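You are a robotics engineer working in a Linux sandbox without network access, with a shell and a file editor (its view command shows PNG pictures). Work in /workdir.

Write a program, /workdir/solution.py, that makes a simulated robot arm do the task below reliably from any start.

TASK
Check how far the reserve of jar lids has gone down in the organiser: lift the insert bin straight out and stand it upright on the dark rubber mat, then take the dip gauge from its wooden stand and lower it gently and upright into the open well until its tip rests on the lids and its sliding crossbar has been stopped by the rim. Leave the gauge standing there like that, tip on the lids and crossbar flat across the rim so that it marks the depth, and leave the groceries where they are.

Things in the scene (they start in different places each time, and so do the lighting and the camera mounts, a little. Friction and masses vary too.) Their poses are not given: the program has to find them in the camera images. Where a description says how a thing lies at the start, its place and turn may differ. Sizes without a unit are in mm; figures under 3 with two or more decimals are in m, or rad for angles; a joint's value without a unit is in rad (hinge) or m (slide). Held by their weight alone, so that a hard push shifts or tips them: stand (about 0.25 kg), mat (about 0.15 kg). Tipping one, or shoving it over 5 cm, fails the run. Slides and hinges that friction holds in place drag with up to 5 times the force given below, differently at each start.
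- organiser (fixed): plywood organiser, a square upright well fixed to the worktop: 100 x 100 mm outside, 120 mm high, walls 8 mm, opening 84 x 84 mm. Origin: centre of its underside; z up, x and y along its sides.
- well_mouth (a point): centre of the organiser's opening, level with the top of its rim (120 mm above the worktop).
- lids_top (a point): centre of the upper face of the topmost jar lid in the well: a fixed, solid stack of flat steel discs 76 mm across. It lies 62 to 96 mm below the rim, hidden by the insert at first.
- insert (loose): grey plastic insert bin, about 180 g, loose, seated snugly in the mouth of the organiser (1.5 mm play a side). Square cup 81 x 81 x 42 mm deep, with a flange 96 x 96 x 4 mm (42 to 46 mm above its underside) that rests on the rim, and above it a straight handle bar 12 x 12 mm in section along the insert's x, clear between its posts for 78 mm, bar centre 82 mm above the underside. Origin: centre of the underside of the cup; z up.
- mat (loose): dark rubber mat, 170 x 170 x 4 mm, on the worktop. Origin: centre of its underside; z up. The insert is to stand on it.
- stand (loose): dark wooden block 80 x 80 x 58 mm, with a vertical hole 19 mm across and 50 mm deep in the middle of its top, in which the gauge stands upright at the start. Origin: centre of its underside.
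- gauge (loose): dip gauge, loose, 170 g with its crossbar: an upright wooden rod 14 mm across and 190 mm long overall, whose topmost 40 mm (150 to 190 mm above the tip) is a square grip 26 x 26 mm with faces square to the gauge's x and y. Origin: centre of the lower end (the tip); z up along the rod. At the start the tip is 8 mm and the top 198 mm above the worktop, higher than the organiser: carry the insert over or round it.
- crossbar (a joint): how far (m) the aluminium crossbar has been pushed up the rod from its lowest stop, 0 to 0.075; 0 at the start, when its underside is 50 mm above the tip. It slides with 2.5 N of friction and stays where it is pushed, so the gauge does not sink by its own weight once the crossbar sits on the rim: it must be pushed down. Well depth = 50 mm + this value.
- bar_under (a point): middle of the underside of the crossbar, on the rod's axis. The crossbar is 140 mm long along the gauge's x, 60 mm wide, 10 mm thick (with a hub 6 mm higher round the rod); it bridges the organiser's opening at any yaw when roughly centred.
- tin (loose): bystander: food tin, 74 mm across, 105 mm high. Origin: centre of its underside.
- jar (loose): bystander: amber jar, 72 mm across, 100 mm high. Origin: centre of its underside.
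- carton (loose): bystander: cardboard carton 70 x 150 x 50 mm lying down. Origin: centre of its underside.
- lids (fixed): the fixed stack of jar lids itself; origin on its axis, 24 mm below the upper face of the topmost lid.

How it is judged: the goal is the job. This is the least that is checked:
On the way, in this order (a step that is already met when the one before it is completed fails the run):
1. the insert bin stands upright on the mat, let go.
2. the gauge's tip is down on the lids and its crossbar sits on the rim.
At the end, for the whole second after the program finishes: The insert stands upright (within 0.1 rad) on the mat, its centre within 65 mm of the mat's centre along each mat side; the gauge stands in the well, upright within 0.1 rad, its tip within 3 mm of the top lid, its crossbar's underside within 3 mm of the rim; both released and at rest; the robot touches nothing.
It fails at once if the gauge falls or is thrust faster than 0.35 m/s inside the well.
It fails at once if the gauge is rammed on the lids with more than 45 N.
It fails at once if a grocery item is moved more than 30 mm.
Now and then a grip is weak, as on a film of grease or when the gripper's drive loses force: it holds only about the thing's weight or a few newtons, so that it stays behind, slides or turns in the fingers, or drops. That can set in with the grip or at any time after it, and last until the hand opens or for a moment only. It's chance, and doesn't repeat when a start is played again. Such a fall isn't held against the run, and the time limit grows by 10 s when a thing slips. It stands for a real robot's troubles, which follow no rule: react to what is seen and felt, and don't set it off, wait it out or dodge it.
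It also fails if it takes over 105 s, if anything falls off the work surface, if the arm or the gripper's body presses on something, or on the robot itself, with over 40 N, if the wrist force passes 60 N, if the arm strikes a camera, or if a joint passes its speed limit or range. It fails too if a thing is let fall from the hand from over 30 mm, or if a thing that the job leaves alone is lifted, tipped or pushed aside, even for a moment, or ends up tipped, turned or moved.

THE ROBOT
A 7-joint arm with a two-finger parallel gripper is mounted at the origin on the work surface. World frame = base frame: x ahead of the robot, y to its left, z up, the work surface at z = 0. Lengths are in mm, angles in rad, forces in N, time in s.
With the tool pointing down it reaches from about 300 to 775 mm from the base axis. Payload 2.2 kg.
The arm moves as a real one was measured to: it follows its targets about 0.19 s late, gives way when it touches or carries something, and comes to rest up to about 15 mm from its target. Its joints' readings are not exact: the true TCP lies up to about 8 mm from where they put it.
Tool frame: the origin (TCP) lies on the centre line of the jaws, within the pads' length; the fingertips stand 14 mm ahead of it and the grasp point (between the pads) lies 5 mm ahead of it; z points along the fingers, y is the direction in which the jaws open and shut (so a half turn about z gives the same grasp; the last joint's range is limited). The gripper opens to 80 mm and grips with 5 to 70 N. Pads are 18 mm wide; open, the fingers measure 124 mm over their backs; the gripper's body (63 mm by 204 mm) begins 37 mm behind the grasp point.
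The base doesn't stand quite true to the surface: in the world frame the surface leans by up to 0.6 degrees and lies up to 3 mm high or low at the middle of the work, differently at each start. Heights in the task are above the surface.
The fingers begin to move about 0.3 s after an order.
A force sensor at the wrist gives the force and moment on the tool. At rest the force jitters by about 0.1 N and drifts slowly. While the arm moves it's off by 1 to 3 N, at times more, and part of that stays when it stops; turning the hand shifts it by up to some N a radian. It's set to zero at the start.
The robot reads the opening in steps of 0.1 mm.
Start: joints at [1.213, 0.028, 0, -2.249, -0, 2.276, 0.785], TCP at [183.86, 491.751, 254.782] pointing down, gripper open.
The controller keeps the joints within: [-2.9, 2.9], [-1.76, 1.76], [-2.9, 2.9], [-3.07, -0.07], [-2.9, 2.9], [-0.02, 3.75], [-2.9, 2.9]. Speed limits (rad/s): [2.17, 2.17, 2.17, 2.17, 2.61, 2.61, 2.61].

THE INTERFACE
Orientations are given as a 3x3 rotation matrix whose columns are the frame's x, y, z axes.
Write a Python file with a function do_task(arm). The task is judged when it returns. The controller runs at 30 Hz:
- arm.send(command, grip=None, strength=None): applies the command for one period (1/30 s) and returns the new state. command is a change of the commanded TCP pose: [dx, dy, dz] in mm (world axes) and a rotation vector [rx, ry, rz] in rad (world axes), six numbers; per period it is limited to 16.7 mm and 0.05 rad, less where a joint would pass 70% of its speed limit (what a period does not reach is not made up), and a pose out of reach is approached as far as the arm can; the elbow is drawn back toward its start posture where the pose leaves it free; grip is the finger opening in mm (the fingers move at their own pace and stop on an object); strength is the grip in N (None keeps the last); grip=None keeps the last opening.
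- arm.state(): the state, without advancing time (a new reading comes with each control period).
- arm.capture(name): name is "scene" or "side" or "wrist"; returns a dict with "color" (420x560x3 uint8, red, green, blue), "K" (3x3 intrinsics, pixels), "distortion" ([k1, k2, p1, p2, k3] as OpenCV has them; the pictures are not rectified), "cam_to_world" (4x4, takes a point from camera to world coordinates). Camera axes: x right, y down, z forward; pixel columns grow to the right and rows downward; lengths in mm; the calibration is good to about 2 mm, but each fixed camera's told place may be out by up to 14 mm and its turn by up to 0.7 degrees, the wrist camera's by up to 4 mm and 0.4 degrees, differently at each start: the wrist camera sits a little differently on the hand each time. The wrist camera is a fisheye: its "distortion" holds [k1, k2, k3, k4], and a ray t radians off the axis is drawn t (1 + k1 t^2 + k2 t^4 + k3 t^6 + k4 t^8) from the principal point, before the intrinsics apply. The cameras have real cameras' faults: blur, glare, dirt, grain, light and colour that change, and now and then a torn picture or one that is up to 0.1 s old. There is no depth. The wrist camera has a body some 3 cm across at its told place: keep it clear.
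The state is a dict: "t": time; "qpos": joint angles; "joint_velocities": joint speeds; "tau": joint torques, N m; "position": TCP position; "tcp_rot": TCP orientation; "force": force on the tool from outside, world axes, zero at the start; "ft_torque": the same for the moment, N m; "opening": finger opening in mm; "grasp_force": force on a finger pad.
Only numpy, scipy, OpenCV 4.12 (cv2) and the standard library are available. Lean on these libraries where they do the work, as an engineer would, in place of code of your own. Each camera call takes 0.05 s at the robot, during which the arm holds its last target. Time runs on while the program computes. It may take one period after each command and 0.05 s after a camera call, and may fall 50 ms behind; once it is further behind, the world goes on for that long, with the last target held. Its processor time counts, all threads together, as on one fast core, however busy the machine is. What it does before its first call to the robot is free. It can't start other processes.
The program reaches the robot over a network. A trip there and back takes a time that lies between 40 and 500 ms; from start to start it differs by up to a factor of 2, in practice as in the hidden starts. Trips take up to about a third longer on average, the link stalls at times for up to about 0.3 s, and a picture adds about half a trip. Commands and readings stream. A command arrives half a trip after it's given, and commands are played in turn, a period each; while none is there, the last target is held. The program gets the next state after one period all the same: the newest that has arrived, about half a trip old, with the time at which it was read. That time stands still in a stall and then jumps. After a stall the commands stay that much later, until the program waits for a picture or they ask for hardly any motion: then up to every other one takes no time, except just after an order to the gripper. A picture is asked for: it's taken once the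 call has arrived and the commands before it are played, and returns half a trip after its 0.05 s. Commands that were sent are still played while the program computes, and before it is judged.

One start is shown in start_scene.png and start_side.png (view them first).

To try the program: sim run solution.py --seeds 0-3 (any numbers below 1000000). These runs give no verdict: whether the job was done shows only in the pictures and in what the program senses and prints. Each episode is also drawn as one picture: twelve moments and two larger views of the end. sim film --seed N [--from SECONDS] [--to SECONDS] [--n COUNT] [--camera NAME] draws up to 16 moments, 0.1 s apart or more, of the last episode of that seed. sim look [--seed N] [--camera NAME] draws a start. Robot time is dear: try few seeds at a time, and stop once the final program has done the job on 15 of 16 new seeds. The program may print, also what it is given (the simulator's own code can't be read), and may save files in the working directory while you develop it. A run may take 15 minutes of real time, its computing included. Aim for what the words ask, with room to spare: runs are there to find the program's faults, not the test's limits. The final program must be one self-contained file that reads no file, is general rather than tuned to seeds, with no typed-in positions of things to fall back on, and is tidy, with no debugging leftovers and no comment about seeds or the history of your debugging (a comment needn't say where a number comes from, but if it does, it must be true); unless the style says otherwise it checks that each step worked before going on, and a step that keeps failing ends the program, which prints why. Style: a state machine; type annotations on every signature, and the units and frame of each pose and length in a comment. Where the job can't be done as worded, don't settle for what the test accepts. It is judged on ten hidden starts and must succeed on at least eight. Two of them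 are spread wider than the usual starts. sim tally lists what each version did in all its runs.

View /workdir/start_scene.png

View /workdir/start_side.png

```bash
cd /workdir; ls -la; sim --help; sim run --help; sim look --help; sim film --help; nproc; python3 -V
```

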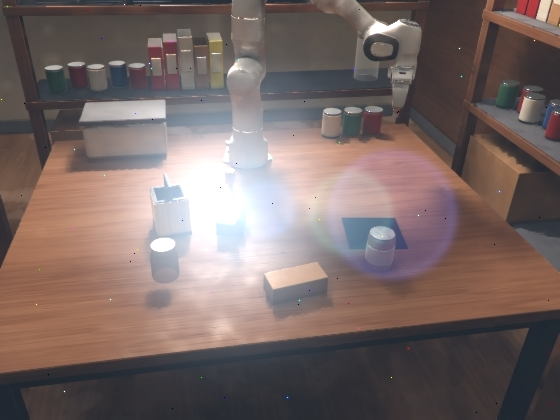

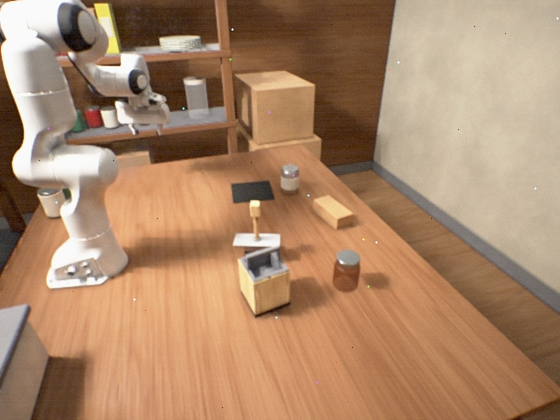

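```text
total 560
drwxr-xr-x  3 agent agent   4096 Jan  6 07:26 .
drwxr-xr-x 23 root  root    4096 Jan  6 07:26 ..
drwxr-xr-x  2 agent agent   4096 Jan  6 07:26 pics
-rw-r--r--  1 agent agent 225587 Jan  1  1970 start_scene.png
-rw-r--r--  1 agent agent 328530 Jan  1  1970 start_side.png
usage: sim [-h] {run,look,film,tally} ...

positional arguments:
  {run,look,film,tally}

options:
  -h, --help            show this help message and exit
usage: sim run [-h] [--seeds SEEDS] [--film] program

positional arguments:
  program

options:
  -h, --help     show this help message and exit
  --seeds SEEDS
  --film
usage: sim look [-h] [--seed SEED] [--camera CAMERA]

options:
  -h, --help       show this help message and exit
  --seed SEED
  --camera CAMERA
usage: sim film [-h] [--seed SEED] [--from START] [--to STOP] [--n N]
                [--camera CAMERA]

options:
  -h, --help       show this help message and exit
  --seed SEED
  --from START
  --to STOP
  --n N
  --camera CAMERA
4
Python 3.13.15
```

```bash
cd /workdir; for s in 0 1 2; do sim look --seed $s; done; sim look --seed 0 --camera wrist; ls pics; sim tally; python3 -c "import scipy, cv2, numpy; print(scipy.__version__, numpy.__version__)"; pip list 2>/dev/null
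```

```text
picture: /workdir/pics/look_1.png
picture: /workdir/pics/look_2.png
picture: /workdir/pics/look_3.png
picture: /workdir/pics/look_4.png
look_1.png
look_2.png
look_3.png
look_4.png
no runs yet
1.16.1 2.3.5
```

View /workdir/pics/look_1.png

View /workdir/pics/look_2.png

View /workdir/pics/look_3.png

View /workdir/pics/look_4.png

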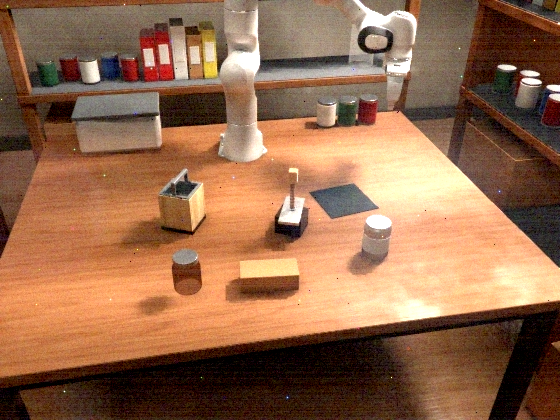

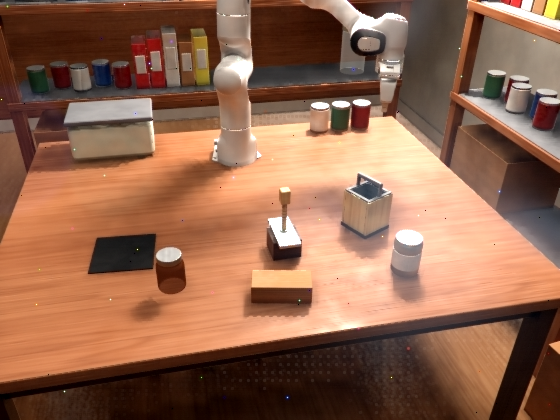

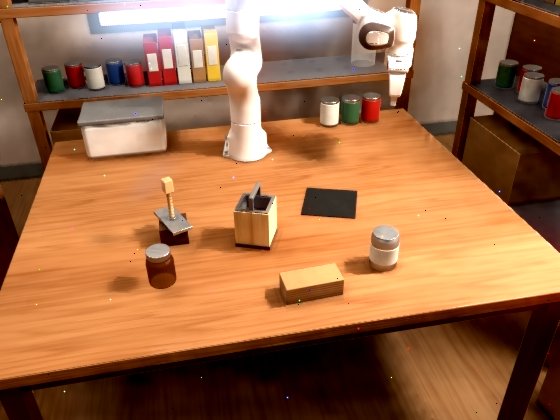

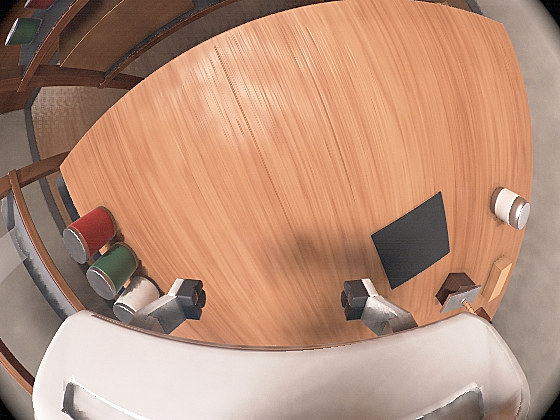

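```bash
mkdir -p /workdir/dev/data; cd /workdir; cat > dev/collect.py <<'EOF'
import numpy as np, pickle, time, os
from scipy.spatial.transform import Rotation as Rot
def down(yaw): return Rot.from_euler('z',yaw).as_matrix()@np.diag([1.,-1,-1])
def do_task(arm):
    s=arm.state(); log=[]; shots=[]
    cp=np.array(s['position'],float); cR=np.array(s['tcp_rot'])
    def send(d,**k):
        s=arm.send(d,**k); log.append((cp.copy(),s)); return s
    def move(p,R,T):
        nonlocal cp,cR
        n=int(T*30); dp=np.array(p)-cp; dr=Rot.from_matrix(R@cR.T).as_rotvec()
        u=np.linspace(0,1,n+1); w=np.diff(10*u**3-15*u**4+6*u**5)
        for k in w:
            cp=cp+dp*k; send(np.r_[dp*k,dr*k])
        cR=R
    def wait(T,**k):
        for _ in range(int(T*30)): send(np.zeros(6),**k)
    def shot(n):
        t=arm.state()['t']; c=arm.capture(n); c['name']=n; c['state']=arm.state(); shots.append(c)
        print(n,round(t,2),round(c['state']['t'],2),np.round(c['state']['position']-cp,1),np.round(c['state']['force'],1))
        return c
    shot('scene');shot('side');c=shot('wrist')
    T=np.eye(4);T[:3,:3]=s['tcp_rot'];T[:3,3]=s['position']
    print(np.round(np.linalg.inv(T)@c['cam_to_world'],3),c['K'],c['distortion'],list(c.keys()),np.round(s['tcp_rot'],3))
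    for p in [(380,220,330),(380,0,330),(380,-220,330)]:
        move(p,down(0),2.2 if p[1]>0 else 1.4); wait(.7); shot('wrist')
    pickle.dump((shots,log),open('/workdir/dev/data/c%d.pkl'%len(os.listdir('/workdir/dev/data')),'wb'))
EOF
sim run dev/collect.py --seeds 0-2; ls dev/data
```

```text
seed 0: ran (10.35 s)
  peaks (forces smoothed over 0.04 s; joint_speed as a share of its limit): {'wrist_N': 1.2, 'joint_speed': 0.25}
  printed:
    scene 0.0 0.23 [0. 0. 0.] [-0. -0. -0.]
    side 0.23 0.55 [ 0. -0. -0.] [-0.1 -0.2 -0.1]
    wrist 0.55 0.87 [ 0. -0. -0.] [ 0.  -0.1 -0.2]
    [[-1.0000e-03 -9.2800e-01 -3.7300e-01  8.1578e+01]
     [ 1.0000e+00 -1.0000e-03 -1.0000e-03  6.1910e+00]
     [ 1.0000e-03 -3.7300e-01  9.2800e-01 -8.0376e+01]
     [ 0.0000e+00  0.0000e+00  0.0000e+00  1.0000e+00]] [[216.566    0.     279.0905]
     [  0.     216.6535 212.503 ]
     [  0.       0.       1.    ]] [-0.02034 -0.0004  -0.00025 -0.00034] ['color', 'K', 'distortion', 'cam_to_world', 'name', 'state'] [[ 0.35   0.937 -0.002]
     [ 0.937 -0.35  -0.005]
     [-0.005 -0.    -1.   ]]
    wrist 3.77 4.1 [ 2.4  1.2 -6.5] [ 0.2 -0.5 -0. ]
    wrist 6.19 6.53 [ 3.8 -0.2 -1.7] [ 0.3 -0.4 -0.2]
    wrist 8.62 8.96 [-5.   3.1 -1.4] [ 0.6 -0.5  0.1]
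seed 1: ran (9.85 s)
  peaks (forces smoothed over 0.04 s; joint_speed as a share of its limit): {'wrist_N': 1.22, 'joint_speed': 0.25}
  printed:
    scene 0.0 0.17 [ 0. -0. -0.] [ 0.  -0.1 -0.1]
    side 0.17 0.42 [-0.  0.  0.] [ 0.3  0.3 -0.2]
    wrist 0.42 0.65 [ 0. -0.  0.] [0.  0.1 0. ]
    [[-1.0000e-03 -9.2800e-01 -3.7300e-01  8.1577e+01]
     [ 1.0000e+00 -1.0000e-03 -1.0000e-03  6.1970e+00]
     [ 1.0000e-03 -3.7300e-01  9.2800e-01 -8.0381e+01]
     [ 0.0000e+00  0.0000e+00  0.0000e+00  1.0000e+00]] [[216.566    0.     279.0905]
     [  0.     216.6535 212.503 ]
     [  0.       0.       1.    ]] [-0.02034 -0.0004  -0.00025 -0.00034] ['color', 'K', 'distortion', 'cam_to_world', 'name', 'state'] [[ 0.35   0.937 -0.002]
     [ 0.937 -0.35  -0.005]
     [-0.005 -0.    -1.   ]]
    wrist 3.54 3.79 [ 2.4  1.3 -6.5] [-0.3  0.5 -0.2]
    wrist 5.9 6.15 [ 3.8 -0.2 -1.7] [-0.5  0.2  0. ]
    wrist 8.25 8.49 [-5.   3.2 -1.3] [-0.1  0.2 -0. ]
seed 2: ran (9.86 s)
  peaks (forces smoothed over 0.04 s; joint_speed as a share of its limit): {'wrist_N': 1.21, 'joint_speed': 0.25}
  printed:
    scene 0.0 0.17 [ 0. -0. -0.] [-0.  -0.2  0.1]
    side 0.17 0.41 [ 0. -0.  0.] [-0.1  0.1  0. ]
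    wrist 0.41 0.65 [ 0. -0. -0.] [ 0.1 -0.2  0. ]
    [[-1.0000e-03 -9.2800e-01 -3.7300e-01  8.1578e+01]
     [ 1.0000e+00 -1.0000e-03 -1.0000e-03  6.2220e+00]
     [ 1.0000e-03 -3.7300e-01  9.2800e-01 -8.0371e+01]
     [ 0.0000e+00  0.0000e+00  0.0000e+00  1.0000e+00]] [[216.566    0.     279.0905]
     [  0.     216.6535 212.503 ]
     [  0.       0.       1.    ]] [-0.02034 -0.0004  -0.00025 -0.00034] ['color', 'K', 'distortion', 'cam_to_world', 'name', 'state'] [[ 0.35   0.937 -0.002]
     [ 0.937 -0.35  -0.005]
     [-0.005  0.    -1.   ]]
    wrist 3.54 3.79 [ 2.4  1.3 -6.6] [-0.1 -0.2  0.1]
    wrist 5.9 6.15 [ 3.9 -0.2 -1.7] [-0.1  0.2  0.1]
    wrist 8.25 8.5 [-5.   3.2 -1.3] [ 0.  -0.1 -0.1]
seed 0 drawn, picture: /workdir/pics/film_3_0.png
seed 1 drawn, picture: /workdir/pics/film_3_1.png
seed 2 drawn, picture: /workdir/pics/film_3_2.png
3 run
c0.pkl
c1.pkl
c2.pkl
```

```bash
cd /workdir/dev; cat > v.py <<'EOF'
import pickle,cv2,numpy as np
from scipy.spatial.transform import Rotation as Rot
np.set_printoptions(precision=3,suppress=True,linewidth=150)
rows=[]
for i in range(3):
    sh,log=pickle.load(open(f'data/c{i}.pkl','rb'))
    rows.append(np.hstack([s['color'] for s in sh[3:6]]))
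    for s in sh[:2]: print(s['K'].ravel(),s['distortion'],s['cam_to_world'][:3,3])
    for s in sh[2:]:
        T=np.eye(4);T[:3,:3]=s['state']['tcp_rot'];T[:3,3]=s['state']['position']
        print((np.linalg.inv(T)@s['cam_to_world'])[:3,3], Rot.from_matrix(T[:3,:3]@np.diag([1,-1,-1])).as_rotvec())
cv2.imwrite('a.png',np.vstack(rows)[...,::-1])
for c,s in log[::4]: print(round(s['t'],2),c,s['position']-c,s['force'])
EOF
python3 v.py
```

View /workdir/dev/a.png

```text
[529.2     0.    271.713   0.    529.2   216.763   0.      0.      1.   ] [0.018 0.    0.    0.    0.   ] [1814.668 -228.139  891.16 ]
[342.632   0.    279.868   0.    342.239 208.634   0.      0.      1.   ] [-0.054  0.059 -0.001  0.001 -0.019] [ 276.183 -932.137  691.156]
[ 81.582   6.205 -80.374] [-0.003  0.004  1.213]
[ 81.558   6.061 -80.133] [ 0.001 -0.008  0.008]
[ 81.901   6.071 -80.145] [-0.016 -0.004 -0.009]
[ 81.602   6.102 -80.372] [-0.007  0.015 -0.008]
[529.2     0.    271.713   0.    529.2   216.763   0.      0.      1.   ] [0.018 0.    0.    0.    0.   ] [1813.912 -256.805  859.566]
[342.632   0.    279.868   0.    342.239 208.634   0.      0.      1.   ] [-0.054  0.059 -0.001  0.001 -0.019] [ 283.739 -934.949  677.978]
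[ 81.574   6.184 -80.37 ] [-0.003  0.004  1.213]
[ 81.555   6.041 -80.149] [ 0.001 -0.008  0.008]
[ 81.894   6.06  -80.152] [-0.016 -0.004 -0.009]
[ 81.604   6.074 -80.384] [-0.007  0.015 -0.008]
[529.2     0.    271.713   0.    529.2   216.763   0.      0.      1.   ] [0.018 0.    0.    0.    0.   ] [1800.257 -241.044  915.365]
[342.632   0.    279.868   0.    342.239 208.634   0.      0.      1.   ] [-0.054  0.059 -0.001  0.001 -0.019] [ 278.815 -952.823  656.104]
[ 81.579   6.182 -80.38 ] [-0.003  0.004  1.213]
[ 81.546   6.004 -80.088] [ 0.    -0.008  0.008]
[ 81.946   6.018 -80.116] [-0.016 -0.004 -0.009]
[ 81.597   6.054 -80.401] [-0.007  0.015 -0.008]
0.9 [183.643 491.157 252.393] [-0.015  0.012 -0.004] [ 0.004 -0.021  0.178]
1.03 [184.396 490.117 252.691] [-0.746  1.041 -0.313] [0.048 0.018 0.118]
1.18 [187.652 485.62  253.978] [-4.005  5.544 -1.59 ] [ 0.053 -0.284 -0.128]
1.3 [194.557 476.084 256.707] [-10.925  15.085  -4.324] [ 0.094 -0.103  0.012]
1.44 [205.563 460.886 261.057] [-21.241  29.902  -8.8  ] [-0.455 -0.083 -0.098]
1.57 [220.543 440.2   266.977] [-32.221  48.088 -15.564] [-0.962  0.518 -0.045]
1.7 [238.907 414.839 274.236] [-41.489  65.938 -22.945] [-0.484  0.702 -0.417]
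1.84 [259.721 386.097 282.462] [-47.459  79.848 -27.827] [-0.126  0.642 -0.514]
1.97 [281.818 355.583 291.195] [-53.115  91.198 -30.82 ] [ 0.806 -0.405 -0.459]
2.11 [303.914 325.069 299.929] [-53.737  93.923 -30.765] [-0.154  0.696  0.275]
2.23 [324.728 296.326 308.155] [-53.578  94.378 -30.135] [-0.01   0.876  0.42 ]
2.37 [343.093 270.966 315.413] [-49.176  87.705 -27.761] [-0.538  0.227 -0.521]
2.5 [358.073 250.28  321.334] [-42.309  76.612 -24.341] [-0.288 -0.374 -0.362]
2.62 [369.078 235.082 325.683] [-34.672  64.078 -20.635] [ 0.864 -1.036  0.035]
2.76 [375.984 225.546 328.413] [-24.588  47.862 -16.119] [ 1.744  0.887 -1.029]
2.89 [379.24  221.049 329.7  ] [-15.071  31.427 -12.636] [ 0.729 -1.904  0.675]
3.04 [379.993 220.009 329.997] [-6.468 15.965 -9.916] [ 0.452 -0.795  0.769]
3.17 [380. 220. 330.] [-1.53   7.456 -8.383] [ 0.355 -0.888 -0.465]
3.3 [380. 220. 330.] [ 1.062  3.593 -7.64 ] [ 0.621 -0.702 -0.103]
3.43 [380. 220. 330.] [ 2.025  2.113 -7.425] [ 0.351 -0.455  0.044]
3.57 [380. 220. 330.] [ 2.062  1.983 -7.265] [ 0.234 -0.479  0.044]
3.71 [380. 220. 330.] [ 2.011  2.008 -7.044] [ 0.154 -0.445 -0.249]
4.16 [380.    219.779 330.   ] [ 2.43   1.39  -6.482] [ 0.282 -0.737 -0.036]
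4.29 [380.    214.882 330.   ] [ 2.454  6.225 -6.473] [ 0.145 -0.196 -0.193]
4.42 [380.    199.901 330.   ] [ 2.45  21.196 -6.463] [ 0.373 -0.047  0.013]
4.55 [380.    173.827 330.   ] [ 2.692 46.514 -6.46 ] [ 0.516  0.397 -0.09 ]
4.7 [380.    139.066 330.   ] [ 4.411 75.834 -6.298] [ 0.068 -0.079  0.17 ]
4.83 [380.    100.193 330.   ] [  6.38  102.472  -5.87 ] [ 0.525  0.849 -0.68 ]
4.96 [380.     62.717 330.   ] [  8.681 114.096  -5.695] [0.683 0.646 0.491]
5.09 [380.     31.834 330.   ] [ 10.86  107.416  -5.097] [-0.035  0.226 -1.364]
5.23 [380.     11.191 330.   ] [11.315 83.808 -3.992] [ 1.051 -1.865 -0.164]
5.35 [380.      1.639 330.   ] [10.193 59.777 -3.164] [ 0.803 -0.955  0.999]
5.5 [380.  -0. 330.] [ 8.032 28.237 -2.519] [-0.488 -2.034  0.104]
5.63 [380.  -0. 330.] [ 6.538 11.021 -2.342] [-0.405 -0.756  0.064]
5.77 [380.  -0. 330.] [ 5.89   3.448 -2.682] [ 0.884 -1.068 -0.088]
5.89 [380.  -0. 330.] [ 5.545  1.422 -2.927] [ 0.301 -0.742  0.154]
6.03 [380.  -0. 330.] [ 5.167  1.274 -2.691] [ 0.561 -0.112  0.206]
6.16 [380.  -0. 330.] [ 4.813  0.813 -2.355] [ 0.374 -0.141  0.061]
6.62 [380.     -0.718 330.   ] [ 3.656  0.298 -1.593] [ 0.251 -0.313  0.042]
6.77 [380.     -7.809 330.   ] [ 3.592  7.348 -1.615] [ 0.498 -0.39  -0.003]
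6.9 [380.    -25.623 330.   ] [ 3.52  25.274 -1.603] [ 0.263 -0.324  0.279]
7.03 [380.  -54.2 330. ] [ 3.39  52.224 -1.482] [ 0.534  0.097 -0.069]
7.16 [380.    -90.476 330.   ] [ 3.24  80.3   -1.463] [0.814 1.369 1.196]
7.3 [ 380.    -129.524  330.   ] [  2.3   100.777  -1.677] [ 0.468  0.669 -0.203]
7.42 [ 380.  -165.8  330. ] [ -0.239 110.97   -2.543] [-0.471  1.194  0.208]
7.56 [ 380.    -194.377  330.   ] [ -3.123 103.196  -2.195] [ 0.916  0.422 -0.569]
7.69 [ 380.    -212.191  330.   ] [-5.389 82.492 -0.957] [-0.568 -0.175  0.556]
7.82 [ 380.    -219.282  330.   ] [-6.771 57.032 -0.091] [ 0.644  0.034 -0.26 ]
7.96 [ 380. -220.  330.] [-7.062 28.751  0.004] [ 0.121 -0.913  0.012]
8.09 [ 380. -220.  330.] [-6.425 11.961 -0.717] [ 0.25  -0.626  0.46 ]
8.23 [ 380. -220.  330.] [-5.676  3.938 -1.956] [ 0.43  -0.789  0.426]
8.37 [ 380. -220.  330.] [-5.224  2.467 -2.436] [ 0.283 -0.825 -0.087]
8.49 [ 380. -220.  330.] [-4.884  3.137 -2.162] [ 0.538 -0.392  0.061]
8.62 [ 380. -220.  330.] [-4.816  3.466 -1.66 ] [ 0.498 -0.654 -0.077]
```

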